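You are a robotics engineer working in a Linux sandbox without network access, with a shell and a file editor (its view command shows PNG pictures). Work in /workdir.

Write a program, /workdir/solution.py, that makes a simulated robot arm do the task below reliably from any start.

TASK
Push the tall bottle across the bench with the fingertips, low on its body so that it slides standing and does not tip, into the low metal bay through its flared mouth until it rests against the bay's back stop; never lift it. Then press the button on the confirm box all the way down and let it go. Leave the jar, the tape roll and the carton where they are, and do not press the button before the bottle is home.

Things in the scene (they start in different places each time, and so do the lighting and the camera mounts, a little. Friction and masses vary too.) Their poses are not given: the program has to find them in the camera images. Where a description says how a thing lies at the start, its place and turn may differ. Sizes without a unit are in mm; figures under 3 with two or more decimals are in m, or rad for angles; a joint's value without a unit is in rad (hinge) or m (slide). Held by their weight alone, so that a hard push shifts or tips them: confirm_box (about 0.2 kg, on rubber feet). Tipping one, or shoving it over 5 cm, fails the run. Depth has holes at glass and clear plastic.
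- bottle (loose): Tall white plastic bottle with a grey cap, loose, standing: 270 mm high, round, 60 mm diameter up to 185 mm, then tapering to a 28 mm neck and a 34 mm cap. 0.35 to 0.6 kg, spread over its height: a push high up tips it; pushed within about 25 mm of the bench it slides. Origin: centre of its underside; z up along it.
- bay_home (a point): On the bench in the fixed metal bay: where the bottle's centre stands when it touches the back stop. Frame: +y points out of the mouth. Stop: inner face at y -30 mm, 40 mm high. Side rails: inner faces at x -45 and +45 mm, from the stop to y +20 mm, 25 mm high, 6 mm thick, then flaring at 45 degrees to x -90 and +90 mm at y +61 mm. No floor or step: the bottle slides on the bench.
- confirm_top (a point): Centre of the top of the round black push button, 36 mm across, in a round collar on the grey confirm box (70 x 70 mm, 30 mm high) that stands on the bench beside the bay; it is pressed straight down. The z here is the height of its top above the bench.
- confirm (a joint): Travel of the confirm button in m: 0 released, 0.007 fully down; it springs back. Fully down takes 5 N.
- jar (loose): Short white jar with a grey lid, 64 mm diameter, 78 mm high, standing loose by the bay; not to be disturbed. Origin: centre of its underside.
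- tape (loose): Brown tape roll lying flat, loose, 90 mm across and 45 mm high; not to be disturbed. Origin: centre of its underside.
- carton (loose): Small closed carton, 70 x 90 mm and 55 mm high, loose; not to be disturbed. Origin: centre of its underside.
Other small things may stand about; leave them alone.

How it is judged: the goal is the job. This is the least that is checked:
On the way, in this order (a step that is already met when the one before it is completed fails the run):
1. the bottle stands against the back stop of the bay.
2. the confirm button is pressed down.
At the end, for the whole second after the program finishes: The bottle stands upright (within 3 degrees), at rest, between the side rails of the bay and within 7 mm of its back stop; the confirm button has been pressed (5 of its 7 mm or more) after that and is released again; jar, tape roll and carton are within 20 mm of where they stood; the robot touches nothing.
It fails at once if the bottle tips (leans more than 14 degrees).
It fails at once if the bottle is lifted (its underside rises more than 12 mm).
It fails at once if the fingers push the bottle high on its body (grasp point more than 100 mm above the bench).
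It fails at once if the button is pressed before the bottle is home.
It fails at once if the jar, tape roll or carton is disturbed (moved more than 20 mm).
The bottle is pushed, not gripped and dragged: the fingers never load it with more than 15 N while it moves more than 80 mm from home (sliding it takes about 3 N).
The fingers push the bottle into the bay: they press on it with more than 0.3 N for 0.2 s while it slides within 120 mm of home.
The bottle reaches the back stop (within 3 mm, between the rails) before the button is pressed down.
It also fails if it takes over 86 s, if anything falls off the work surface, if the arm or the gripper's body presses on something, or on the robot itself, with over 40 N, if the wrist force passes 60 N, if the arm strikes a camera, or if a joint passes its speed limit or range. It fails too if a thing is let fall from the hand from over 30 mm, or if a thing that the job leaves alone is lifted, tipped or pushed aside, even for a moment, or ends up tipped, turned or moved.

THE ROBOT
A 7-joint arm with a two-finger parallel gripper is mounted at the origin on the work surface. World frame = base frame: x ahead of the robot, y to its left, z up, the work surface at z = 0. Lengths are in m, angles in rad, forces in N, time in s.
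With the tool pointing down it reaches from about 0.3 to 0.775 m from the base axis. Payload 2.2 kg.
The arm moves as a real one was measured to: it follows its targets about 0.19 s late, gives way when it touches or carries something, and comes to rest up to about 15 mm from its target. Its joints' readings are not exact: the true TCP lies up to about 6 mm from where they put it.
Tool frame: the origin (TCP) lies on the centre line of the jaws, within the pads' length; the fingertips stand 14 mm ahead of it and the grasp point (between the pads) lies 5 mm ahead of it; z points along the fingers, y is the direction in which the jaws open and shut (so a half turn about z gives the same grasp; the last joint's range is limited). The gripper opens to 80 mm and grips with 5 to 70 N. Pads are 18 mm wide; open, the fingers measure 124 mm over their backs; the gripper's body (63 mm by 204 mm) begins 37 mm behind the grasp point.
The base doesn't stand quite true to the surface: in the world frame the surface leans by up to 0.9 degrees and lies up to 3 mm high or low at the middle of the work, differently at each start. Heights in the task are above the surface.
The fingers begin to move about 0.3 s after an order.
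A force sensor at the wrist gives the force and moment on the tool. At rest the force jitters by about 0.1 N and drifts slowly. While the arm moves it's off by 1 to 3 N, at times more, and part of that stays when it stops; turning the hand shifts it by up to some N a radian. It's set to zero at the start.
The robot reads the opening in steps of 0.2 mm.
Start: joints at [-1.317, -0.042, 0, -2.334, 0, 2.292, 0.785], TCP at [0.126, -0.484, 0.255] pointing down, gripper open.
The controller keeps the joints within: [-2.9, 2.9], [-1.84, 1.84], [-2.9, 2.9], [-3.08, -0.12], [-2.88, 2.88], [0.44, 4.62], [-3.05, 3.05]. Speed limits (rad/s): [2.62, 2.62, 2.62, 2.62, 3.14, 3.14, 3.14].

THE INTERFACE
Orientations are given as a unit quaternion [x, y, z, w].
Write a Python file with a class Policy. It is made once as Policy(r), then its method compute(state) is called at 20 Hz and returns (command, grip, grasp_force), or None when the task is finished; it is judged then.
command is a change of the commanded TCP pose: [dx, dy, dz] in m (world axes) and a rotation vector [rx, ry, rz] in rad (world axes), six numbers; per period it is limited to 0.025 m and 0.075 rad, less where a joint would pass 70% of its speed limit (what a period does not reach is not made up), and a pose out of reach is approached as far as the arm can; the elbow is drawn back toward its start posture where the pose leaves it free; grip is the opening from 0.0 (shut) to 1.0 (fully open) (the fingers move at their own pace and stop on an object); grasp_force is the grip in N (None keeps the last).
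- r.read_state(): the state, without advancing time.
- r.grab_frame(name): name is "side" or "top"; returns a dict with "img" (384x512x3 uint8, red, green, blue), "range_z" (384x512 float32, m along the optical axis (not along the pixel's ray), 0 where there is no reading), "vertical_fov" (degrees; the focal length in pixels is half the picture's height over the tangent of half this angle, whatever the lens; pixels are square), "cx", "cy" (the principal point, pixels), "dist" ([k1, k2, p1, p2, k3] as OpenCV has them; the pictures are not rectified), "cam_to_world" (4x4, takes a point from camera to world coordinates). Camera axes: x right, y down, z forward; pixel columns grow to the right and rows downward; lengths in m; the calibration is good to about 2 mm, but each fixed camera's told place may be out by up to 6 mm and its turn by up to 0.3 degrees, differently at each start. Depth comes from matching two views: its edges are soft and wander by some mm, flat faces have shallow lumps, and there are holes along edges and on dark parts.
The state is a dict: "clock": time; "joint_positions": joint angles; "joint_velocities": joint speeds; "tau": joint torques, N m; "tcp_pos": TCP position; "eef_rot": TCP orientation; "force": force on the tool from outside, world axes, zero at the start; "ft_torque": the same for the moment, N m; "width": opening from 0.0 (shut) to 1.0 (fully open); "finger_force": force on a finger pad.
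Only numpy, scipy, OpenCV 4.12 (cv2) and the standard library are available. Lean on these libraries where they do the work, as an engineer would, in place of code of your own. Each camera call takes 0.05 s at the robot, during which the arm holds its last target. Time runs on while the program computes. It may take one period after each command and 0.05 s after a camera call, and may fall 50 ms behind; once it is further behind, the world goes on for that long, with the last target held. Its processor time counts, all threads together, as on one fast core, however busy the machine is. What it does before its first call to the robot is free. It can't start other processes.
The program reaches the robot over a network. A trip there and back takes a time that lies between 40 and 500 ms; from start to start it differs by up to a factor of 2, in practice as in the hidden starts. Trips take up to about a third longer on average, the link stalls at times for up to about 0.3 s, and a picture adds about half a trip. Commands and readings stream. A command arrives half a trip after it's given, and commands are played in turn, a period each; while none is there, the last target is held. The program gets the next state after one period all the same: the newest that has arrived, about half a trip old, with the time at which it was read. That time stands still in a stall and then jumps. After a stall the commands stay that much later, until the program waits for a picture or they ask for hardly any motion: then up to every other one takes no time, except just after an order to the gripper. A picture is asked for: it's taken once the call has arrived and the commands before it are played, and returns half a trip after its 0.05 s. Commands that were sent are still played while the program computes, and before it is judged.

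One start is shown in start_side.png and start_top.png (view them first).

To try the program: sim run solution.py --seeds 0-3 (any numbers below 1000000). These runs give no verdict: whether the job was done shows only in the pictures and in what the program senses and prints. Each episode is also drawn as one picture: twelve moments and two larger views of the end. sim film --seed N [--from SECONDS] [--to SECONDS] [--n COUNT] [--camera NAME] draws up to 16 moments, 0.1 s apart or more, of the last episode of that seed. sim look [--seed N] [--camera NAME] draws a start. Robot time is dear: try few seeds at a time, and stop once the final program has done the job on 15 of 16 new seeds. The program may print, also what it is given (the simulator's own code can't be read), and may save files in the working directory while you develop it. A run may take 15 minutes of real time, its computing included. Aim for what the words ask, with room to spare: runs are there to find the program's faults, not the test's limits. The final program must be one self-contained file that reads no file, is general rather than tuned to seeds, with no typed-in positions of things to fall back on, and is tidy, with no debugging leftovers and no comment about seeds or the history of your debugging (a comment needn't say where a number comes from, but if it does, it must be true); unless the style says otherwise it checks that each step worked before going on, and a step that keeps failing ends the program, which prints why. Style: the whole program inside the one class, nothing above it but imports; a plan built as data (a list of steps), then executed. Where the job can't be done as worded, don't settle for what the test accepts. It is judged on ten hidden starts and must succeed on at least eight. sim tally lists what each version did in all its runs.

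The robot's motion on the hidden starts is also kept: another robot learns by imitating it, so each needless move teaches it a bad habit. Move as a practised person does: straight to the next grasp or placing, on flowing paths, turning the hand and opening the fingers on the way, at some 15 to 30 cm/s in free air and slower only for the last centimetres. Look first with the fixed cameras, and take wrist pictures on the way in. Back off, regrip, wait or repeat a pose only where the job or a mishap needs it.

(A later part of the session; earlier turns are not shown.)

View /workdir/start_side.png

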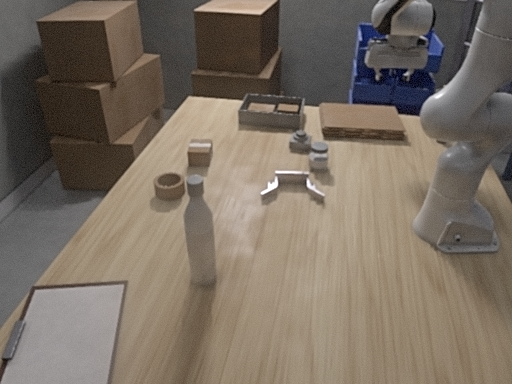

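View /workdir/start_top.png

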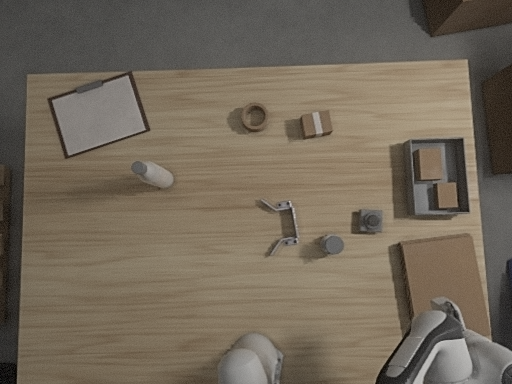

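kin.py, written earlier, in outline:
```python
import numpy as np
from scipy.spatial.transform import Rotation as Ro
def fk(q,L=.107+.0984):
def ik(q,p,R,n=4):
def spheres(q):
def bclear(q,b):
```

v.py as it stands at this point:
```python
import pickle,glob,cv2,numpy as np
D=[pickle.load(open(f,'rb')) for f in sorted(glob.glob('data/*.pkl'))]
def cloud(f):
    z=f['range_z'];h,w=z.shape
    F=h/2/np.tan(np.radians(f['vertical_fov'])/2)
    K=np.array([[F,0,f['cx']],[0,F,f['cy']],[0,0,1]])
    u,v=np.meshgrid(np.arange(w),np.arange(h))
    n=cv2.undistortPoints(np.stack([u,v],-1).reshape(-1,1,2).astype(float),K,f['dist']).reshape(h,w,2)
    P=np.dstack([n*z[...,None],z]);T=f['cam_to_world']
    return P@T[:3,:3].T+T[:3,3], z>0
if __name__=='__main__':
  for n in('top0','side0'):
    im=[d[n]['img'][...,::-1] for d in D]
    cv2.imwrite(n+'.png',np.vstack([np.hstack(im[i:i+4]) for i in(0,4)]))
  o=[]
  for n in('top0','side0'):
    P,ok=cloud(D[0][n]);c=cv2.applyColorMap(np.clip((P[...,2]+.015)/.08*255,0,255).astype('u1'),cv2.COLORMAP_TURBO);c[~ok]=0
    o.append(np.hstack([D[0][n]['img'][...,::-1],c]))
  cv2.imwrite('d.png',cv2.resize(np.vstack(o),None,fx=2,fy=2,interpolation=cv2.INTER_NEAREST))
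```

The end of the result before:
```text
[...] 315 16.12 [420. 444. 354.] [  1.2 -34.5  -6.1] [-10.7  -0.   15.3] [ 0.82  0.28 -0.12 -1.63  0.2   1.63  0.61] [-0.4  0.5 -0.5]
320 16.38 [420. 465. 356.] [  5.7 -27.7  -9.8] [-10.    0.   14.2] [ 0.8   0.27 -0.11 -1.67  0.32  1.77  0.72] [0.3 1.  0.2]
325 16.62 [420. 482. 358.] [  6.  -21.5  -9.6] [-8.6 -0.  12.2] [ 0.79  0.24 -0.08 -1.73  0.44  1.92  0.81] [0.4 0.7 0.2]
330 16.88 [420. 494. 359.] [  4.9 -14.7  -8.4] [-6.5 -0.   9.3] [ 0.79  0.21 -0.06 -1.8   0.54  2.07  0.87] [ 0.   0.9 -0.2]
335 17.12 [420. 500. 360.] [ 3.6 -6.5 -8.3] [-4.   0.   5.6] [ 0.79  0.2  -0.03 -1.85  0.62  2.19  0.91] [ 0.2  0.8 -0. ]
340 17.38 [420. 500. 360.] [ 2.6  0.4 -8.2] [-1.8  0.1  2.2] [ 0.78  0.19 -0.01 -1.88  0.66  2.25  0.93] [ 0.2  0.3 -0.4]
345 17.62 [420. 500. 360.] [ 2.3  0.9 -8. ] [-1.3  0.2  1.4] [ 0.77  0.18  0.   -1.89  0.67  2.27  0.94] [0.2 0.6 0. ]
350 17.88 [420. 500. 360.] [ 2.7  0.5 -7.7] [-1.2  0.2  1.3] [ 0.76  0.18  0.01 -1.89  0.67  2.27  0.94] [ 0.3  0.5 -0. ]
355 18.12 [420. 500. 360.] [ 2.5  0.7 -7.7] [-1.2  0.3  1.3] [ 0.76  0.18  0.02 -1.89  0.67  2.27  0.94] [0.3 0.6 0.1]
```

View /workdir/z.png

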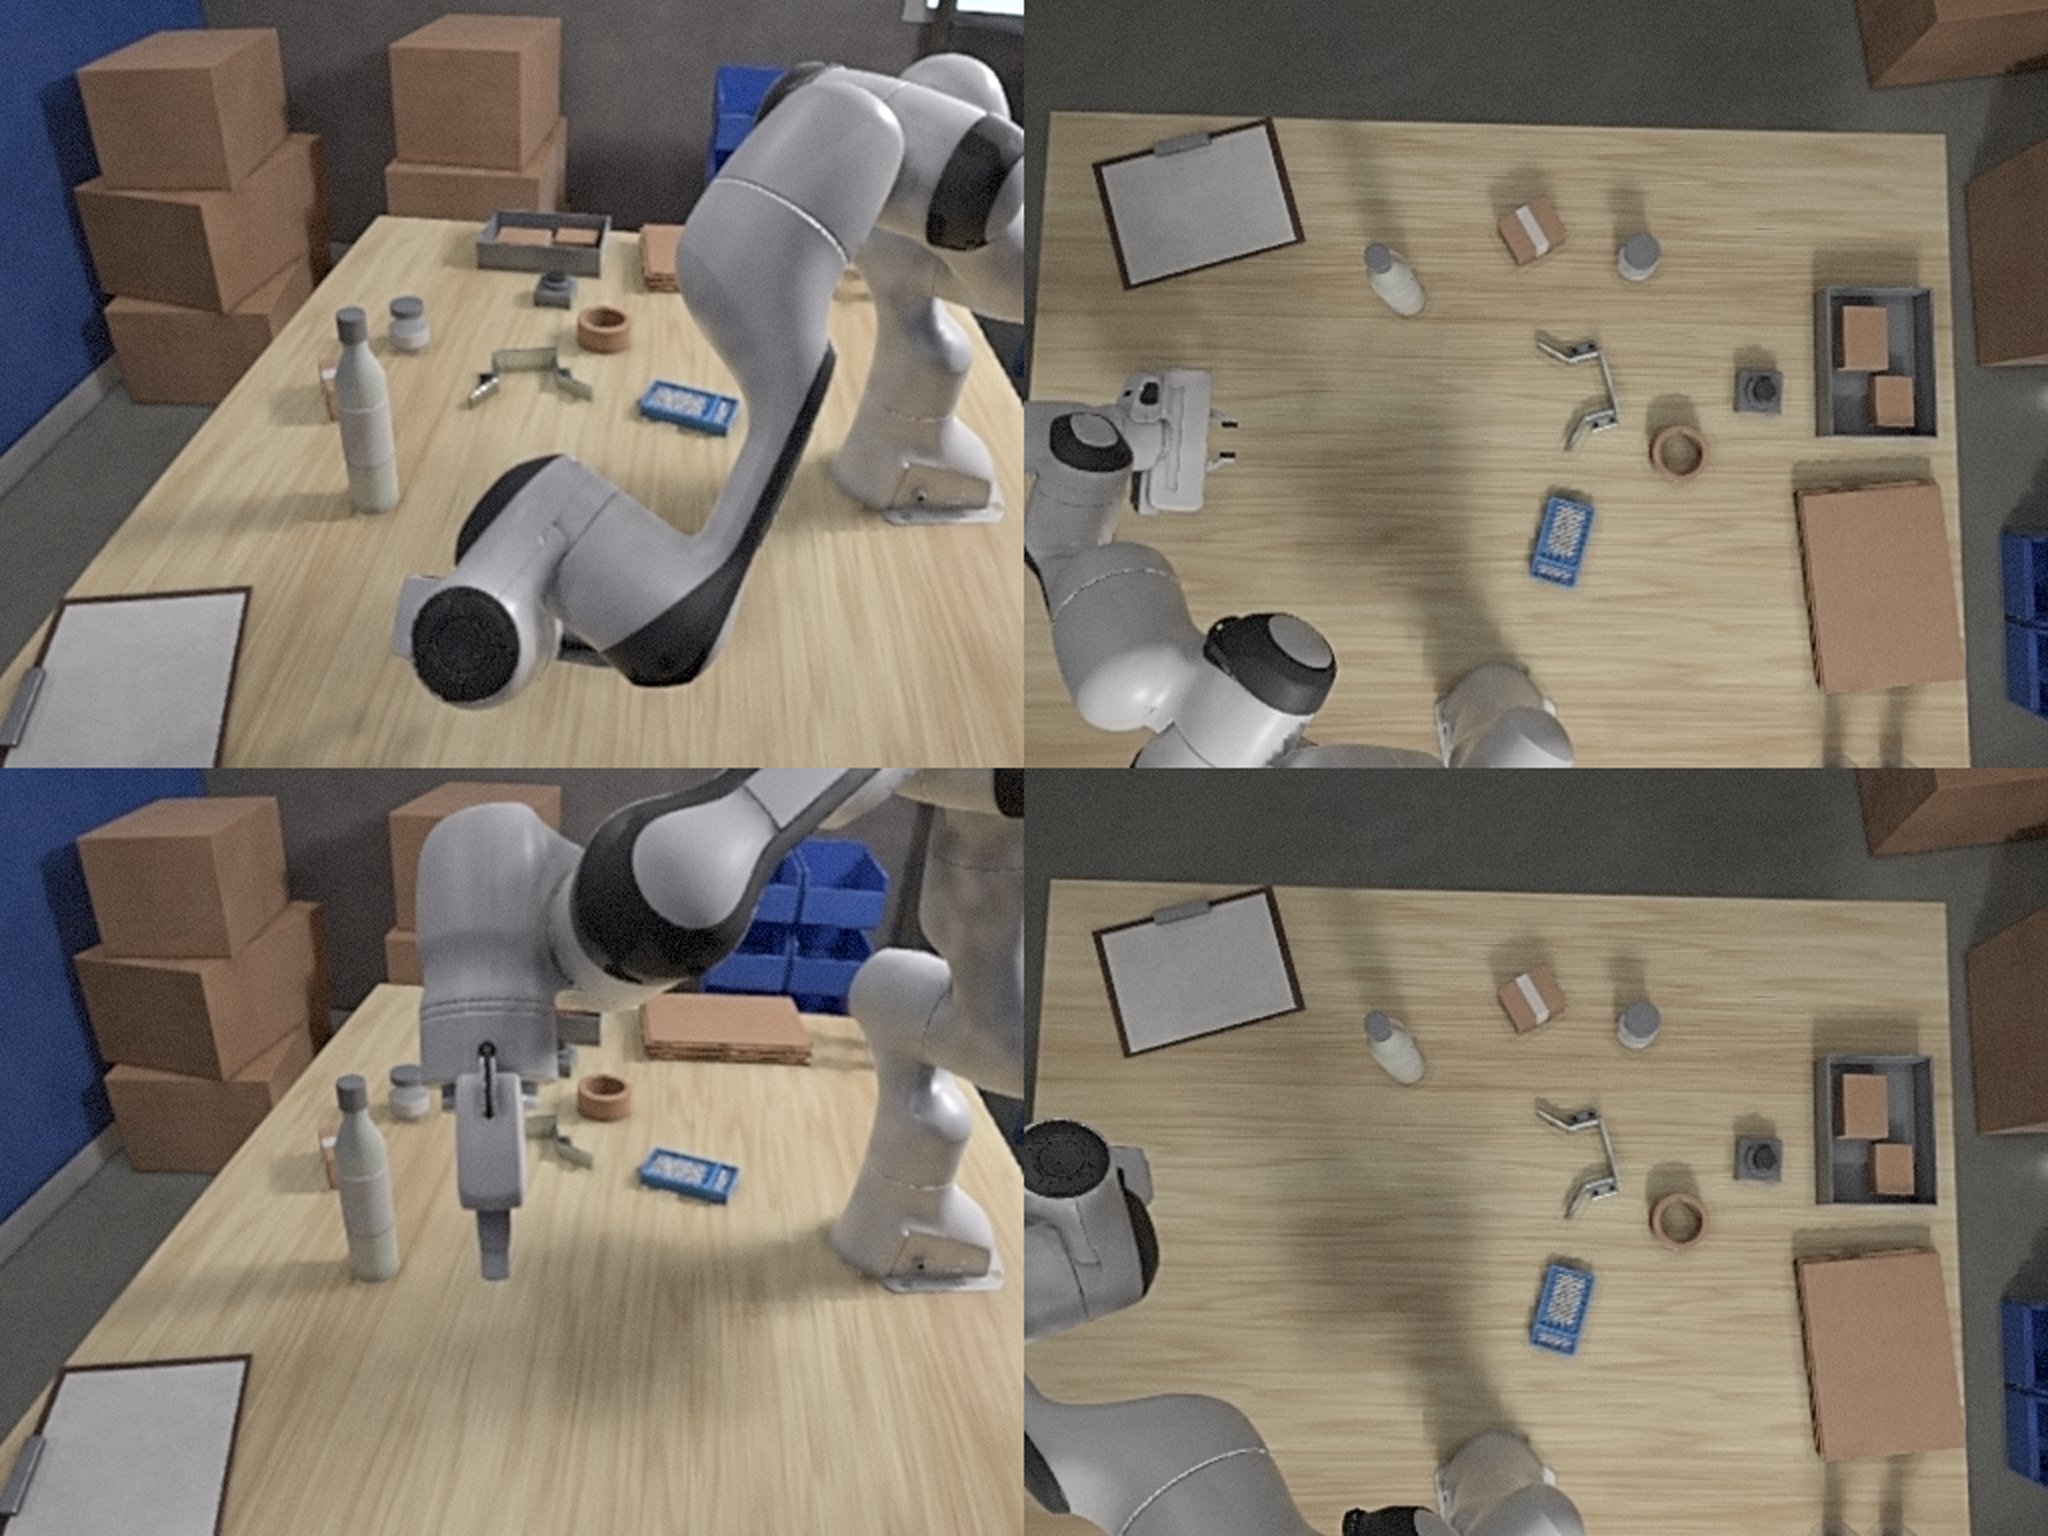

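```bash
cd /workdir; cat > solution.py <<'E'
import cv2
import numpy as np
from scipy import ndimage
from scipy.interpolate import BSpline
from scipy.optimize import least_squares, minimize
from scipy.spatial.transform import Rotation


class Policy:
    """Push the bottle into the bay, then press the confirm button.

    The hand leans back from the bottle and cradles its foot between the two
    half-open fingertips, so that the bottle can be steered round other things.

    A pose is [x, y, h, heading, lean]: the point between the fingertips (h above
    the bench), the way the hand faces, and how far its body leans back from that.
    """

    class Failed(Exception):
        """A step did not do what it was meant to."""

    PERIOD = 0.05
    TRIES = 3

    # The things. The bay's walls are centre lines in its own frame, with heights.
    BOTTLE_RADIUS, BOTTLE_HEIGHT = 0.030, 0.270
    BOTTLE_PROFILE = ([0.0, 0.185, 0.24, 0.27], [0.030, 0.030, 0.017, 0.017])
    BAY_STOP = [((-0.048, -0.033), (0.048, -0.033), 0.040)]
    BAY_RAILS = [((-0.048, -0.030), (-0.048, 0.019), 0.025), ((0.048, -0.030), (0.048, 0.019), 0.025),
                 ((-0.048, 0.019), (-0.091, 0.060), 0.025), ((0.048, 0.019), (0.091, 0.060), 0.025)]
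    BOX_HEIGHT, BUTTON_TRAVEL = 0.030, 0.007

    # The robot. A row of the hand is: distance behind the tips, half thickness, half width.
    TIP_AHEAD, PAD_HALF, FULL_OPENING = 0.014, 0.009, 0.080
    HAND_ROWS = [(0.0, 0.009, 0.027), (0.025, 0.010, 0.040), (0.046, 0.020, 0.102), (0.080, 0.025, 0.102)]
    SHOULDER = np.array([0.0, 0.0, 0.333])
    UPPER_ARM, FOREARM, WRIST_OFFSET, WRIST_TO_TIP = 0.327, 0.393, 0.088, 0.219
    REACH = (0.36, 0.695)

    # The push and the press.
    GAP, PUSH_HEIGHT, PUSH_LEAN = 0.038, 0.018, np.radians(35)
    MAX_SKEW = np.radians(20)
    STANDOFF, HOVER, SEARCH = 0.030, 0.022, 0.016
    AIR_SPEED, PUSH_SPEED, TOUCH_SPEED, FEEL_SPEED = 0.28, 0.11, 0.045, 0.025
    TURN_SPEED, ACCELERATION = 1.3, 0.5
    SEAT_FORCE, PRESS_FORCE, JAM_FORCE = 4.0, 8.0, 14.0

    # The map of the bench.
    MAP_ORIGIN, MAP_SHAPE, CELL, LAYERS = np.array([0.1, -0.6]), (200, 300), 0.004, 50

    def __init__(self, r):
        self.r = r
        self.rays = {}
        self.hand = np.array([(side * thick, y, -back) for back, thick, wide in self.HAND_ROWS
                              for side in (-1, 1) for y in np.linspace(-wide, wide, int(wide / 0.011) + 1)])
        self.state = None
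        self.grip = 1.0
        self.sent = None
        self.trail = []
        self.trim = np.zeros(3)
        self.program = self.execute()

    # ------------------------------------------------------------------ the plan

    def steps(self):
        """The job, with what to do before another try at each step that fails."""
        return [
            dict(name="find the things", do=self.survey, recover=[]),
            dict(name="plan the moves", do=self.plan_moves, recover=[self.survey]),
            dict(name="push the bottle home", do=self.push_home, recover=[self.back_off, self.plan_moves]),
            dict(name="press the button", do=self.press_button, recover=[self.let_go, self.aim_again]),
            dict(name="let the button go", do=self.let_go, recover=[]),
        ]

    def execute(self):
        for step in self.steps():
            for attempt in range(self.TRIES):
                try:
                    for action in (step["recover"] if attempt else []) + [step["do"]]:
                        yield from action() or ()
                    break
                except self.Failed as why:
                    print(f"Could not {step['name']}: {why}")
            else:
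                print(f"Giving up after {self.TRIES} tries to {step['name']}.")
                return
        print("The bottle is home and the button was pressed and released.")

    def compute(self, state):
        self.state = state
        return next(self.program, None)

    def require(self, condition, otherwise):
        if not condition:
            raise self.Failed(otherwise)

    # ----------------------------------------------------------------- the steps

    def survey(self):
        """Find the bench, the bottle, the bay, the button and whatever is in the way."""
        top, side = self.look("top"), self.look("side")
        from_top = self.find_cap(top)
        from_side = self.find_body(side, from_top)
        # The two cameras err independently, so the truth is likeliest halfway between them.
        self.top_shift = (from_side - from_top) / 2
        top["points"][..., :2] += self.top_shift
        side["points"][..., :2] -= self.top_shift
        self.bottle = from_top + self.top_shift
        # The bench's level is known about as well as the cameras can measure it.
        self.bench = (top["plane"] + side["plane"]) / 2 * [1.0, 1.0, 0.6]
        self.home, self.bay_turn = self.find_bay(top)
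        self.button = self.find_button(top)
        self.map_obstacles([top, side])

    def plan_moves(self):
        if self.sent is None:
            self.sent = self.state["tcp_pos"].copy(), Rotation.from_quat(self.state["eef_rot"])
            facing = -self.sent[1].as_matrix()[:, 0]
            self.pose = np.r_[self.tip(), np.arctan2(facing[1], facing[0]) % (2 * np.pi) - 2 * np.pi, 0.0]
        self.push = self.plan_push()
        first, last = self.push[0], self.push[-1]
        self.approach = self.plan_swing(
            [self.pose],
            [self.moved(first, -self.STANDOFF - 0.01, 0.05), self.moved(first, -self.STANDOFF),
             self.moved(first, -self.STANDOFF / 2)], self.bottle)
        self.press = self.plan_press()
        self.transfer = self.plan_swing(
            [self.moved(last, -0.015), self.moved(last, -0.04, 0.01)],
            [self.moved(self.press, up=0.08), self.moved(self.press, up=self.HOVER)], self.home)

    def push_home(self):
        """Swing in behind the bottle and push it, in one motion, until the stop is felt."""
        self.grip = self.GAP / self.FULL_OPENING
        end = self.push[-1]
        inward = -self.unit(self.bay_turn + np.pi / 2)
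        beyond = end + np.r_[inward * 2 * self.SEARCH, 0, 0, 0]
        gone = np.r_[0, np.cumsum(np.linalg.norm(np.diff(self.push[:, :2], axis=0), axis=1))]
        speed = np.where(gone < 0.008, self.TOUCH_SPEED, self.PUSH_SPEED)
        speed[gone > gone[-1] - 0.012] = self.FEEL_SPEED
        route = self.timed([(self.approach, self.AIR_SPEED), (self.push, speed), ([beyond], self.FEEL_SPEED)])
        sliding = [self.state["force"]]
        for pose in route:
            yield self.command(pose)
            self.require(np.linalg.norm(self.state["force"]) < self.JAM_FORCE, "the hand ran into something")
            if (end[:2] - self.tip()[:2]) @ inward > self.SEARCH or self.tip()[2] > 2 * self.PUSH_HEIGHT \
                    or np.linalg.norm(end[:2] - self.tip()[:2]) > 2 * self.SEARCH:
                sliding.append(self.state["force"])
            elif (np.median(sliding[-15:], axis=0) - self.state["force"])[:2] @ inward > self.SEAT_FORCE:
                break
        else:
            raise self.Failed("the back stop was not felt")
        across, out = self.in_bay(self.see_bottle())
        self.require(abs(across) < 0.02 and abs(out) < 0.006,
                     f"it stands {out * 1000:.0f} mm out and {across * 1000:.0f} mm across")

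    def back_off(self):
        """Draw the hand clear of the bottle and see where the bottle stands now."""
        yield from self.follow([([self.moved(self.pose, -0.04), self.moved(self.pose, -0.06, 0.06)], self.PUSH_SPEED)])
        self.bottle = self.see_bottle()

    def press_button(self):
        """Swing over to the button, shutting the fingers, and press until it bottoms."""
        bottom = self.moved(self.press, up=-self.BUTTON_TRAVEL - 2 * self.SEARCH)
        route = self.timed([(self.transfer, self.AIR_SPEED), ([self.moved(self.press, up=0.008)], self.TOUCH_SPEED),
                            ([bottom], self.FEEL_SPEED)])
        free = [self.state["force"]]
        for pose in route:
            yield self.command(pose, steer=self.tip()[2] > self.press[2] or self.grip > 0)
            off = self.tip() - self.press[:3]
            if np.linalg.norm(self.tip()[:2] - self.push[-1, :2]) > 0.02:
                self.grip = 0.0
            if off[2] > 0.012 or np.linalg.norm(off[:2]) > 0.03:
                free.append(self.state["force"])
                self.require(self.grip > 0 or np.linalg.norm(free[-1]) < self.JAM_FORCE, "the hand ran into something")
            elif self.state["force"][2] - np.median(free[-8:], axis=0)[2] > self.PRESS_FORCE:
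                break
        else:
            raise self.Failed("nothing was felt")
        self.require(np.linalg.norm(off[:2]) < 0.012 and -0.016 < off[2] < 0.002,
                     f"the fingers stopped {np.round(off * 1000)} mm from its top")

    def let_go(self):
        """Lift straight off the button."""
        above = self.moved(self.pose, up=max(self.press[2] + 0.05 - self.pose[2], 0.02))
        yield from self.follow([([above], self.AIR_SPEED)], steer=False)
        for _ in range(20):
            if self.tip()[2] > self.press[2] + 0.02:
                return
            yield self.command(above, steer=False)
        raise self.Failed("the fingers did not come clear")

    def aim_again(self):
        self.transfer = self.plan_swing(
            [self.pose], [self.moved(self.press, up=0.04), self.moved(self.press, up=self.HOVER)], self.home)

    # -------------------------------------------------------------------- seeing

    def look(self, name):
        """A picture, with x, y on the bench and the height above it for each pixel."""
        frame = self.r.grab_frame(name)
        depth = frame["range_z"]
        if name not in self.rays:
            rows, columns = depth.shape
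            focal = rows / 2 / np.tan(np.radians(frame["vertical_fov"]) / 2)
            matrix = np.array([[focal, 0, frame["cx"]], [0, focal, frame["cy"]], [0, 0, 1]])
            pixels = np.dstack(np.meshgrid(np.arange(columns), np.arange(rows))).astype(np.float32)
            flat = cv2.undistortPoints(pixels.reshape(-1, 1, 2), matrix, np.asarray(frame["dist"]))
            self.rays[name] = np.dstack([flat.reshape(rows, columns, 2), np.ones_like(depth)])
        to_world = np.asarray(frame["cam_to_world"], np.float32)
        points = cv2.transform(self.rays[name] * depth[..., None], to_world[:3])
        radius = np.hypot(points[..., 0], points[..., 1])
        valid = (depth > 0) & (radius > 0.22) & (radius < 0.9) & (points[..., 0] > 0.1)
        low = points[valid & (radius < 0.75) & (abs(points[..., 1]) < 0.45) & (abs(points[..., 2]) < 0.025)][::5]
        self.require(len(low) > 500, f"the {name} camera does not see the bench")
        terms, keep = self.plane_terms(low), slice(None)
        for band in (0.010, 0.006, 0.005, 0.005):
            plane = np.linalg.lstsq(terms[keep], low[keep, 2], rcond=None)[0]
            keep = abs(terms @ plane - low[:, 2]) < band
        points[..., 2] -= self.plane_terms(points) @ plane
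        points[..., :2] += points[..., 2:] * plane[:2]
        return dict(img=frame["img"], points=points, valid=valid, plane=plane, eye=to_world[:3, 3])

    @staticmethod
    def plane_terms(p):
        return np.stack([p[..., 0] - 0.5, p[..., 1], np.ones_like(p[..., 0])], axis=-1)

    def find_cap(self, view):
        """The bottle from above: a small disc at its height with nothing as tall around it."""
        points, valid = view["points"], view["valid"]
        tall = points[valid & (points[..., 2] > 0.21) & (points[..., 2] < 0.30)]
        level = valid & (abs(points[..., 2] - self.BOTTLE_HEIGHT) < 0.012)
        labels, count = ndimage.label(level, np.ones((3, 3)))
        caps = []
        for label in np.flatnonzero(np.bincount(labels[level], minlength=count + 1) > 40):
            cap = points[labels == label, :2]
            centre = cap.mean(axis=0)
            distance = np.linalg.norm(tall[:, :2] - centre, axis=1)
            crowd = np.count_nonzero((distance > 0.035) & (distance < 0.055))
            if 0.0065 < cap.std(axis=0).min() and cap.std(axis=0).max() < 0.012 and crowd < 20:
                caps.append((crowd, -len(cap), centre))
        self.require(caps, "no upright bottle is in view")
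        return min(caps, key=lambda cap: cap[:2])[2].astype(float)

    def find_body(self, view, near):
        """The bottle from the side: a cylinder fitted to the part that faces the camera."""
        points = view["points"][view["valid"]]
        points = points[(np.linalg.norm(points[:, :2] - near, axis=1) < 0.05)
                        & (points[:, 2] > 0.04) & (points[:, 2] < 0.175), :2]
        self.require(len(points) > 100, "the side camera does not see the bottle")
        toward = view["eye"][:2] - near
        sideways = np.array([-toward[1], toward[0]]) / np.linalg.norm(toward)
        points = points[abs((points - points.mean(axis=0)) @ sideways) < 0.022]
        return least_squares(lambda c: np.linalg.norm(points - c, axis=1) - self.BOTTLE_RADIUS,
                             near, loss="soft_l1", f_scale=0.002).x

    def see_bottle(self):
        return self.find_cap(self.look("top")) + self.top_shift

    def find_bay(self, view):
        """Match the bay's outline to the low ridges seen from above. Gives home and the bay's turn."""
        heights = self.mean_heights(view)
        ridges = np.clip(heights - cv2.morphologyEx(heights, cv2.MORPH_OPEN, np.ones((7, 7))), 0, 0.018)
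        span = np.arange(-26, 27) * self.CELL
        patch = np.dstack(np.meshgrid(span, span, indexing="ij"))
        matches = []
        for turn in np.radians(np.arange(-180, 180, 6)):
            outline = np.exp(-(self.wall_distance(self.turned(patch, -turn)) / 0.007) ** 2)
            scores = cv2.matchTemplate(ridges, outline.astype(np.float32), cv2.TM_CCOEFF)
            best = np.unravel_index(scores.argmax(), scores.shape)
            matches.append((scores[best], *(self.MAP_ORIGIN + (np.array(best) + 26) * self.CELL), turn))
        guess = np.array(max(matches)[1:])

        points = view["points"][view["valid"]].astype(float)
        points = points[(points[:, 2] > 0.008) & (points[:, 2] < 0.045)]
        points = points[self.wall_distance(self.turned(points[:, :2] - guess[:2], -guess[2])) < 0.012]
        self.require(len(points) > 60, "no bay is in view")
        weight = np.sqrt(np.minimum(points[:, 2], 0.02) / 0.02)
        fit = least_squares(lambda b: weight * self.wall_distance(self.turned(points[:, :2] - b[:2], -b[2])),
                            guess, loss="soft_l1", f_scale=0.004, x_scale=[1, 1, 15]).x
        local = self.turned(points[:, :2] - fit[:2], -fit[2])
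        seen = [np.count_nonzero(self.wall_distance(local, [wall]) < 0.005) for wall in self.BAY_STOP + self.BAY_RAILS]
        self.require(sorted(seen)[1] >= 8, "the bay's walls were not all seen")
        return fit[:2], fit[2]

    def find_button(self, view):
        """The top of the button: a dark bump in the middle of a small box."""
        heights = self.mean_heights(view)
        span = np.arange(-15, 16) * self.CELL
        radius = np.hypot(*np.meshgrid(span, span))
        shape = np.select([radius < 0.014, radius < 0.034], [self.BOX_HEIGHT + 0.02, self.BOX_HEIGHT], 0.0)
        known = (radius < 0.014) | (abs(radius - 0.030) < 0.004) | (abs(radius - 0.056) < 0.004)
        misfit = cv2.matchTemplate(heights, shape.astype(np.float32), cv2.TM_SQDIFF, mask=known.astype(np.float32))
        best = np.unravel_index(misfit.argmin(), misfit.shape)
        self.require(misfit[best] / known.sum() < 0.015 ** 2, "no confirm box is in view")
        centre = self.MAP_ORIGIN + (np.array(best) + 15) * self.CELL

        points, colours = view["points"][view["valid"]], view["img"][view["valid"]]
        distance = np.linalg.norm(points[:, :2] - centre, axis=1)
        top = np.percentile(points[distance < 0.014, 2], 70)
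        on_top = (distance < 0.028) & (points[:, 2] > top - 0.007)
        self.require(np.median(colours[on_top]) < 0.7 * np.median(colours), "the button found is not black")
        return np.r_[points[on_top, :2].mean(axis=0), top].astype(float)

    def cells(self, xy):
        """Which of the points lie on the map, and the cells of those that do."""
        index = np.rint((xy - self.MAP_ORIGIN) / self.CELL).astype(int)
        inside = np.all((index >= 0) & (index < self.MAP_SHAPE), axis=1)
        return inside, np.ravel_multi_index(index[inside].T, self.MAP_SHAPE)

    def mean_heights(self, view):
        points = view["points"][view["valid"]]
        inside, cells = self.cells(points[:, :2])
        total, count = (cv2.GaussianBlur(np.bincount(cells, weights, np.prod(self.MAP_SHAPE))
                                         .reshape(self.MAP_SHAPE), (3, 3), 0.5)
                        for weights in (points[inside, 2], np.ones(len(cells))))
        return (total / np.maximum(count, 1e-6)).astype(np.float32)

    def wall_distance(self, xy, walls=None):
        """Distance from points in the bay's frame to the nearest of its walls."""
        nearest = np.inf
        for start, end, _ in walls or self.BAY_STOP + self.BAY_RAILS:
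            along, offset = np.subtract(end, start), xy - start
            share = np.clip(offset @ along / (along @ along), 0, 1)
            nearest = np.minimum(nearest, np.linalg.norm(offset - share[..., None] * along, axis=-1))
        return nearest

    def map_obstacles(self, views):
        """Tabulate the distance to everything on the bench but the bottle, layer by layer."""
        heights = np.zeros(np.prod(self.MAP_SHAPE), np.float32)
        for view in views:
            points = view["points"]
            raised = view["valid"] & (points[..., 2] > 0.008)
            bottle = raised & (np.linalg.norm(points[..., :2] - self.bottle, axis=-1) < self.BOTTLE_RADIUS + 0.008)
            # Depth smears behind tall edges, and single raised pixels are noise.
            raised &= ~ndimage.binary_dilation(bottle | (points[..., 2] > 0.16), iterations=3)
            labels, _ = ndimage.label(raised, np.ones((3, 3)))
            sizes = np.bincount(labels.ravel())[labels]
            # Depth also rounds off the tops of things, most of all of slender ones.
            points = points + np.where(sizes < 80, 0.015, 0.004)[..., None] * [0, 0, 1]
            points = points[raised & (sizes >= 6)]
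            points = points[self.wall_distance(self.in_bay(points[:, :2])) > 0.016]
            inside, cells = self.cells(points[:, :2])
            np.maximum.at(heights, cells, points[inside, 2])
        heights = heights.reshape(self.MAP_SHAPE)
        heights = cv2.morphologyEx(heights, cv2.MORPH_CLOSE, np.ones((3, 3)))
        grid = self.in_bay(self.MAP_ORIGIN + np.moveaxis(np.indices(self.MAP_SHAPE), 0, -1) * self.CELL)
        for wall in self.BAY_RAILS:
            heights[self.wall_distance(grid, [wall]) < 0.003] = wall[2]

        def spread(free):
            return cv2.distanceTransform(free.astype(np.uint8), cv2.DIST_L2, cv2.DIST_MASK_PRECISE).clip(0, 25)

        flat = np.stack([spread(heights <= layer * self.CELL) for layer in range(self.LAYERS)])
        squared = flat ** 2
        for rise in range(1, 13):
            squared[rise:] = np.minimum(squared[rise:], flat[:-rise] ** 2 + rise ** 2)
        self.room = np.sqrt(squared) * self.CELL

    # ------------------------------------------------------------------ geometry

    @staticmethod
    def unit(angle):
        return np.stack([np.cos(angle), np.sin(angle)], axis=-1)

    @staticmethod
    def turned(xy, angle):
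        return xy @ np.array([[np.cos(angle), np.sin(angle)], [-np.sin(angle), np.cos(angle)]])

    def in_bay(self, xy):
        return self.turned(xy - self.home, -self.bay_turn)

    def moved(self, pose, ahead=0.0, up=0.0):
        return pose + np.r_[ahead * self.unit(pose[3]), up, 0, 0]

    @staticmethod
    def axes(poses):
        """The tool's x, y and z axes as rows. Its x faces backward, which centres the last joint."""
        c, s, upright, leaning = np.cos(poses[..., 3]), np.sin(poses[..., 3]), np.cos(poses[..., 4]), np.sin(poses[..., 4])
        return np.stack([-c * upright, -s * upright, -leaning, -s, c, 0 * c, c * leaning, s * leaning, -upright],
                        axis=-1).reshape(poses.shape[:-1] + (3, 3))

    @staticmethod
    def spline(controls, count):
        """Points along the cubic B-spline of the control points (the last axis but one)."""
        n = controls.shape[-2]
        knots = np.r_[0, 0, 0, np.linspace(0, 1, n - 2), 1, 1, 1]
        return BSpline(knots, np.eye(n), 3)(np.linspace(0, 1, count)) @ controls

    def wrist(self, poses):
        """Balls that cover the wrist, elbow up, and how far the arm has to stretch."""
        def normalised(v):
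            return v / np.linalg.norm(v, axis=-1, keepdims=True)

        pointing = self.axes(poses)[..., 2, :]
        head = poses[..., :3] - self.WRIST_TO_TIP * pointing
        forearm = self.SHOULDER - head
        for _ in range(3):
            offset = normalised(forearm - pointing * np.sum(forearm * pointing, axis=-1, keepdims=True))
            centre = head + self.WRIST_OFFSET * offset
            stretch = np.linalg.norm(self.SHOULDER - centre, axis=-1, keepdims=True)
            inward = (self.SHOULDER - centre) / stretch
            bend = np.arccos(np.clip((stretch ** 2 + self.FOREARM ** 2 - self.UPPER_ARM ** 2)
                                     / (2 * stretch * self.FOREARM), -1, 0.999)) + 0.21
            forearm = np.cos(bend) * inward + np.sin(bend) * normalised([0, 0, 1] - inward * inward[..., 2:])
        left = np.cross(pointing, offset) * -1
        balls = [head + 0.085 * pointing, head, centre, centre + 0.05 * left, centre + 0.08 * left + 0.1 * forearm]
        return np.stack(balls, axis=-2), np.array([0.05, 0.055, 0.055, 0.06, 0.04]), stretch[..., 0]

    def room_at(self, points):
        index = np.concatenate([points[..., 2:], points[..., :2] - self.MAP_ORIGIN], axis=-1) / self.CELL
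        return ndimage.map_coordinates(self.room, np.moveaxis(index, -1, 0), order=1, mode="nearest")

    def room_to_bottle(self, points, bottle):
        beside = np.linalg.norm(points[..., :2] - bottle, axis=-1) - np.interp(points[..., 2], *self.BOTTLE_PROFILE)
        above = points[..., 2] - self.BOTTLE_HEIGHT
        return np.hypot(np.maximum(beside, 0), np.maximum(above, 0)) + np.minimum(np.maximum(beside, above), 0)

    def hazards(self, poses, bottle=None):
        """For each pose: the room left to the things, the room left to the bottle, and the overreach."""
        hand = poses[..., None, :3] + self.hand @ self.axes(poses)
        balls, radii, stretch = self.wrist(poses)
        overreach = np.maximum(stretch - self.REACH[1], self.REACH[0] - stretch).clip(0)
        things = self.room_at(hand).min(axis=-1)
        if bottle is None:
            return things, None, overreach
        to_bottle = np.minimum(self.room_to_bottle(hand, bottle).min(axis=-1),
                               (self.room_to_bottle(balls, bottle) - radii).min(axis=-1))
        return things, to_bottle, overreach

    # ------------------------------------------------------------------ planning

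    @staticmethod
    def shortfall(room, wanted):
        return (1 - room / wanted).clip(0) ** 3

    @staticmethod
    def optimise(cost, spans, samples, starts):
        """Minimise a batch cost within +-spans: sample widely, then descend from the best samples."""
        n = len(spans)
        random = np.random.default_rng(0)
        trials = random.uniform(-1, 1, (samples, n)) * random.uniform(0.2, 1, (samples, 1))
        trials[0] = 0

        def with_gradient(x):
            values = np.log(cost((x + 1e-3 * np.vstack([np.zeros(n), np.eye(n)])) * spans))
            return values[0], (values[1:] - values[0]) / 1e-3

        results = [minimize(with_gradient, x, jac=True, method="SLSQP", bounds=[(-1, 1)] * n,
                            options=dict(maxiter=30, ftol=1e-4))
                   for x in trials[np.argsort(cost(trials * spans))[:starts]]]
        return min(results, key=lambda result: result.fun).x * spans

    def plan_push(self):
        """Hand poses that take the bottle home on a short, smooth track that keeps clear of things.

        The hand may face a little to one side of the track (the skew); the fingertips still cradle the bottle.
        """
        outward = self.unit(self.bay_turn + np.pi / 2)
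        chord = self.home - self.bottle
        length = max(np.linalg.norm(chord), 1e-3)
        behind = np.sqrt(self.BOTTLE_RADIUS ** 2 - (self.GAP / 2) ** 2) + self.PAD_HALF * np.cos(self.PUSH_LEAN)
        inward_heading = (self.bay_turn + np.pi) % (2 * np.pi) - 1.5 * np.pi

        def build(x, count):
            lead_in = self.home + outward * min(0.045, length / 4) * (1 + x[:, 6:7])
            controls = np.stack([self.bottle + 0 * lead_in]
                                + [self.bottle + (lead_in - self.bottle) * (i + 1) / 4 + x[:, 2 * i:2 * i + 2] * length
                                   for i in range(3)] + [lead_in, self.home + 0 * lead_in], axis=1)
            track = self.spline(controls, count)
            tangent = self.turned(np.gradient(track, axis=1), -inward_heading)
            course = inward_heading + np.unwrap(np.arctan2(tangent[..., 1], tangent[..., 0]))
            skew = self.spline(x[:, 7:, None], count)[..., 0]
            heading = course + skew
            poses = np.dstack([track - behind * self.unit(heading), np.full_like(heading, self.PUSH_HEIGHT),
                               heading, np.full_like(heading, self.PUSH_LEAN)])
            return track, course, skew, poses

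        def assess(track, poses):
            things, _, overreach = self.hazards(poses)
            bottle = self.room_at(np.dstack([track, np.zeros(track.shape[:2])])) - self.BOTTLE_RADIUS
            return things, bottle, overreach

        def cost(x):
            track, course, skew, poses = build(x, 36)
            things, bottle, overreach = assess(track, poses)
            step = np.linalg.norm(np.diff(track, axis=1), axis=-1) + 1e-5
            bending = (np.diff(course) ** 2 + np.diff(poses[..., 3]) ** 2) / step
            wanted = np.interp(np.linalg.norm(track - self.home, axis=-1), [0.05, 0.13], [0.014, 0.028])
            risk = self.shortfall(things, 0.028) + self.shortfall(bottle, wanted) + (overreach / 0.015) ** 2
            return (step.sum(axis=1) + 0.002 * bending.sum(axis=1) + 0.3 * (skew ** 2).mean(axis=1)
                    + 40 * (step * (risk[:, 1:] + risk[:, :-1]) / 2).sum(axis=1) + 1.5 * risk[:, 0])

        best = self.optimise(cost, np.r_[[0.45] * 6, 0.5, [self.MAX_SKEW] * 4, self.MAX_SKEW / 2], 600, 4)
        track, _, _, poses = build(best[None], 120)
        things, bottle, overreach = assess(track, poses)
        self.require(overreach.max() < 0.022, "the bottle is out of reach")
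        self.require(min(things.min(), bottle.min()) > 0, "there is no clear way to push the bottle")
        return poses[0]

    def plan_swing(self, leaving, arriving, bottle):
        """A short free-air curve, round or over the bottle, from the given first to the given last control poses."""
        start, goal = leaving[-1], arriving[0]
        size = min(np.linalg.norm(goal[:3] - start[:3]) / 0.2, 1.0)

        def build(x, count):
            middle = start + (goal - start) * np.array([[0.25], [0.5], [0.75]]) + size * x.reshape(-1, 3, 5)
            return self.spline(np.concatenate([np.tile(leaving, (len(x), 1, 1)), middle,
                                               np.tile(arriving, (len(x), 1, 1))], axis=1), count)

        def cost(x):
            poses = build(x, 40)
            things, to_bottle, overreach = self.hazards(poses, bottle)
            change = np.diff(poses * [1, 1, 1, 0.12, 0.12], axis=1)
            step = np.linalg.norm(change, axis=-1) + 1e-6
            bending = (np.diff(change / step[..., None], axis=1) ** 2).sum(axis=-1) / (step[:, 1:] + step[:, :-1])
            from_ends = np.minimum(np.linalg.norm(poses[..., :3] - leaving[0][:3], axis=-1),
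                                   np.linalg.norm(poses[..., :3] - arriving[-1][:3], axis=-1))
            wanted = np.minimum(0.01 + from_ends / 2, 0.06)
            risk = (self.shortfall(things, np.minimum(wanted, 0.048)) + self.shortfall(to_bottle, wanted)
                    + self.shortfall(poses[..., 2], wanted * 1.5) + (overreach / 0.03) ** 2)
            return (step.sum(axis=1) + 0.004 * bending.sum(axis=1)
                    + 60 * (step * (risk[:, 1:] + risk[:, :-1]) / 2).sum(axis=1))

        poses = build(self.optimise(cost, np.tile([0.3, 0.3, 0.35, 0.7, 0.5], 3), 200, 2)[None], 200)[0]
        things, to_bottle, overreach = self.hazards(poses[15:-15], bottle)
        self.require(to_bottle.min() > 0.004 and things.min() > 0 and overreach.max() < 0.025,
                     "there is no clear way for the hand")
        return poses

    def plan_press(self):
        """The pose on the button: as upright as the bottle and the things beside it allow."""
        heading, lean = (a.ravel() for a in np.meshgrid(self.push[-1, 3] + np.radians(np.arange(-80, 81, 10)),
                                                        np.radians(np.arange(-35, 1, 5))))
        # A leaning fingertip presses with its edge, so that edge goes to the button's centre.
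        edge = self.PAD_HALF * np.sign(lean) * np.cos(lean)
        poses = np.c_[self.button[:2] + edge[:, None] * self.unit(heading),
                      self.button[2] + self.PAD_HALF * abs(np.sin(lean)), heading, lean]
        down = poses - [0, 0, self.BUTTON_TRAVEL, 0, 0]
        _, to_bottle, overreach = self.hazards(down, self.home)
        body = self.hand[self.hand[:, 2] < -0.04]
        things = self.room_at(down[:, None, :3] + body @ self.axes(down)).min(axis=1)
        cost = (30 * (self.shortfall(things, 0.035) + self.shortfall(to_bottle, 0.06)) + (overreach / 0.01) ** 2
                + lean ** 2 + 0.3 * (heading - self.push[-1, 3]) ** 2)
        best = cost.argmin()
        self.require(min(things[best], to_bottle[best]) > 0.003, "there is no room for the hand at the button")
        return poses[best]

    # -------------------------------------------------------------------- moving

    def timed(self, legs):
        """One pose a period, from the present pose along legs of (poses, speed), easing in and out."""
        poses = np.vstack([self.pose] + [leg for leg, _ in legs])
        speeds = np.concatenate([np.broadcast_to(speed, len(leg)) for leg, speed in legs])
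        scale = [1, 1, 1, 0.05, 0.05]
        gone = np.r_[0, np.cumsum(np.linalg.norm(np.diff(poses * scale, axis=0), axis=1) + 1e-9)]
        marks, step = np.linspace(0, gone[-1], int(gone[-1] / 0.002) + 3, retstep=True)
        path = np.column_stack([np.interp(marks, gone, column) for column in poses.T])
        slope = np.gradient(ndimage.gaussian_filter1d(path, 2, axis=0, mode="nearest"), step, axis=0)
        curvature = np.linalg.norm(np.gradient(slope[:, :3], step, axis=0), axis=1)
        speed = np.minimum.reduce([speeds[np.searchsorted(gone[1:-1], marks)],
                                   self.TURN_SPEED / (np.linalg.norm(slope[:, 3:], axis=1) + 1e-9),
                                   np.sqrt(self.ACCELERATION / (curvature + 1e-9))])
        speed[[0, -1]] = 0
        gain = 2 * self.ACCELERATION * marks
        speed = np.sqrt(np.minimum(np.minimum.accumulate(speed ** 2 - gain) + gain,
                                   np.minimum.accumulate((speed ** 2 + gain)[::-1])[::-1] - gain).clip(0))
        times = np.r_[0, np.cumsum(2 * step / (speed[1:] + speed[:-1]))]
        ticks = np.arange(self.PERIOD, times[-1] + 2 * self.PERIOD, self.PERIOD)
        route = np.column_stack([np.interp(ticks, times, column) for column in path.T])
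        return ndimage.uniform_filter1d(route, 3, axis=0, mode="nearest")

    def follow(self, legs, steer=True):
        for pose in self.timed(legs):
            yield self.command(pose, steer)

    def tip(self):
        """The point between the fingertips as the joints report it, its height taken from the bench."""
        tip = self.state["tcp_pos"] + Rotation.from_quat(self.state["eef_rot"]).apply([0, 0, self.TIP_AHEAD])
        return tip - [0, 0, self.plane_terms(tip) @ self.bench]

    def steer(self):
        """Trim out the arm's sag and friction.

        Only the error across the recent path counts: the error along it is mostly delay.
        """
        if len(self.trail) < 10:
            return
        wanted, trims = np.array(self.trail).transpose(1, 0, 2)
        along, offset = np.diff(wanted, axis=0), self.tip() - wanted[:-1]
        share = np.clip(np.sum(offset * along, axis=1) / (np.sum(along ** 2, axis=1) + 1e-12), 0, 1)
        errors = offset - share[:, None] * along
        nearest = np.linalg.norm(errors, axis=1).argmin()
        self.trim = np.clip(self.trim + 0.2 * (trims[nearest] - errors[nearest] - self.trim), -0.015, 0.015)

    def command(self, pose, steer=True):
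        """The order that moves the commanded pose on to the given one."""
        if steer:
            self.steer()
        self.pose = pose
        self.trail = self.trail[-24:] + [(pose[:3], self.trim)]
        axes = self.axes(pose)
        position = pose[:3] + self.trim - self.TIP_AHEAD * axes[2] + [0, 0, self.plane_terms(pose) @ self.bench]
        shift = position - self.sent[0]
        turn = (Rotation.from_matrix(axes.T) * self.sent[1].inv()).as_rotvec()
        shift *= 0.024 / max(np.linalg.norm(shift), 0.024)
        turn *= 0.072 / max(np.linalg.norm(turn), 0.072)
        self.sent = self.sent[0] + shift, Rotation.from_rotvec(turn) * self.sent[1]
        return np.r_[shift, turn], self.grip, 20.0
E
cat > off.py <<'E'
import sys,time,pickle,glob,numpy as np,cv2
from solution import Policy
import kin
np.set_printoptions(suppress=True,linewidth=200,precision=1)
D=[pickle.load(open(f,'rb')) for f in sorted(glob.glob('data/*.pkl'))]
class R:
    def __init__(s,d):s.d=d
    def grab_frame(s,n):return s.d[n+'0']
def draw(p,ok=True):
    S=2
    im=cv2.applyColorMap((np.clip((p.room<1e-6).sum(0)*4/80,0,1)*255).astype('u1'),cv2.COLORMAP_BONE);im[(p.room[0]<1e-6)]|=np.array([0,0,128],'u1')
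    im=cv2.resize(im,None,fx=S,fy=S,interpolation=0)
    px=lambda xy:tuple((((xy[:2]-p.MAP_ORIGIN)/p.CELL+.5)*S)[::-1].round().astype(int).tolist())
    cv2.circle(im,px(p.bottle),15,(255,255,255));cv2.circle(im,px(p.home),15,(255,255,255));cv2.circle(im,px(p.button),9,(0,255,255))
    if ok:
      for path,c in((p.approach,(0,255,0)),(p.push,(0,128,255)),(p.transfer,(255,128,0))):
        for a,b in zip(path,path[1:]):cv2.line(im,px(a),px(b),c)
      for q in list(p.push[::17])+[p.press]:
        A=p.axes(q);cv2.line(im,px(q[:3]+np.array([.02,.102,-.046])@A),px(q[:3]+np.array([.02,-.102,-.046])@A),(200,0,200))
    return im[::-1,::-1][10:380,40:540].copy()
def report(p):
    o=''
    th,_,ov=p.hazards(p.push);o+=' push room %.0f ov %.0f head %.0f..%.0f'%(th.min()*1e3,ov.max()*1e3,np.degrees(p.push[:,3].min()),np.degrees(p.push[:,3].max()))
    for n,path,b in(('app',p.approach,p.bottle),('tr',p.transfer,p.home)):
        th,tb,ov=p.hazards(path[25:-25],b);o+=' | %s L%.2f zmax %.2f th %.0f b %.0f ov %.0f'%(n,np.linalg.norm(np.diff(path[:,:3],axis=0),axis=1).sum(),path[:,2].max(),th.min()*1e3,tb.min()*1e3,ov.max()*1e3)
    return o+' press %s'%np.degrees(p.press[3:])
if __name__=='__main__':
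  ims=[]
  for i,d in enumerate(D):
    p=Policy(R(d));p.state=D[0]['st'];t=time.process_time()
    p.survey();t1=time.process_time()
    print(i,'bottle',p.bottle*1e3,'shift',p.top_shift*1e3,'home',p.home*1e3,round(np.degrees(p.bay_turn)),'btn',p.button*1e3,'t %.2f'%(t1-t))
    try: p.plan_moves();print('    ',report(p),'t %.2f'%(time.process_time()-t1));ok=True
    except p.Failed as e: print('    FAIL',e);ok=False
    im=draw(p,ok);cv2.putText(im,str(i),(5,20),0,.7,(255,255,255));ims.append(im)
  for k in(0,1):cv2.imwrite('plan%d.png'%k,np.vstack([np.hstack(ims[i:i+4]) for i in range(12*k,12*k+12,4)]))
E
OMP_NUM_THREADS=1 OPENBLAS_NUM_THREADS=1 python3 off.py
```

```text
0 bottle [532.4  62.6] shift [0.4 4.8] home [ 583.8 -185.4] 4 btn [ 593.  -379.7   55.4] t 0.59
      push room 19 ov 0 head -86..-78 | app L0.87 zmax 0.25 th 24 b 26 ov 0 | tr L0.66 zmax 0.29 th 42 b 43 ov 0 press [-86.2   0. ] t 2.71
1 bottle [646.3 159.9] shift [ 2.2 -4.5] home [ 507.3 -138.1] 16 btn [ 499.  -414.9   54.2] t 0.47
      push room 20 ov 0 head -131..-73 | app L1.09 zmax 0.24 th 100 b 25 ov 13 | tr L0.72 zmax 0.29 th 100 b 49 ov 0 press [-73.   0.] t 2.77
2 bottle [509.6 164.6] shift [-0.6  0.8] home [ 533.4 -153.6] -18 btn [ 568.2 -309.6   53.1] t 0.50
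      push room 19 ov 0 head -109..-66 | app L0.94 zmax 0.24 th 84 b 26 ov 0 | tr L0.61 zmax 0.28 th 67 b 46 ov 0 press [-109.4  -10. ] t 2.95
Traceback (most recent call last):
  File "/workdir/off.py", line 31, in <module>
    p.survey();t1=time.process_time()
    ~~~~~~~~^^
  File "/workdir/solution.py", line 102, in survey
    from_top = self.find_cap(top)
  File "/workdir/solution.py", line 241, in find_cap
    self.require(caps, "no upright bottle is in view")
    ~~~~~~~~~~~~^^^^^^^^^^^^^^^^^^^^^^^^^^^^^^^^^^^^^^
  File "/workdir/solution.py", line 95, in require
    raise self.Failed(otherwise)
solution.Policy.Failed: no upright bottle is in view
```

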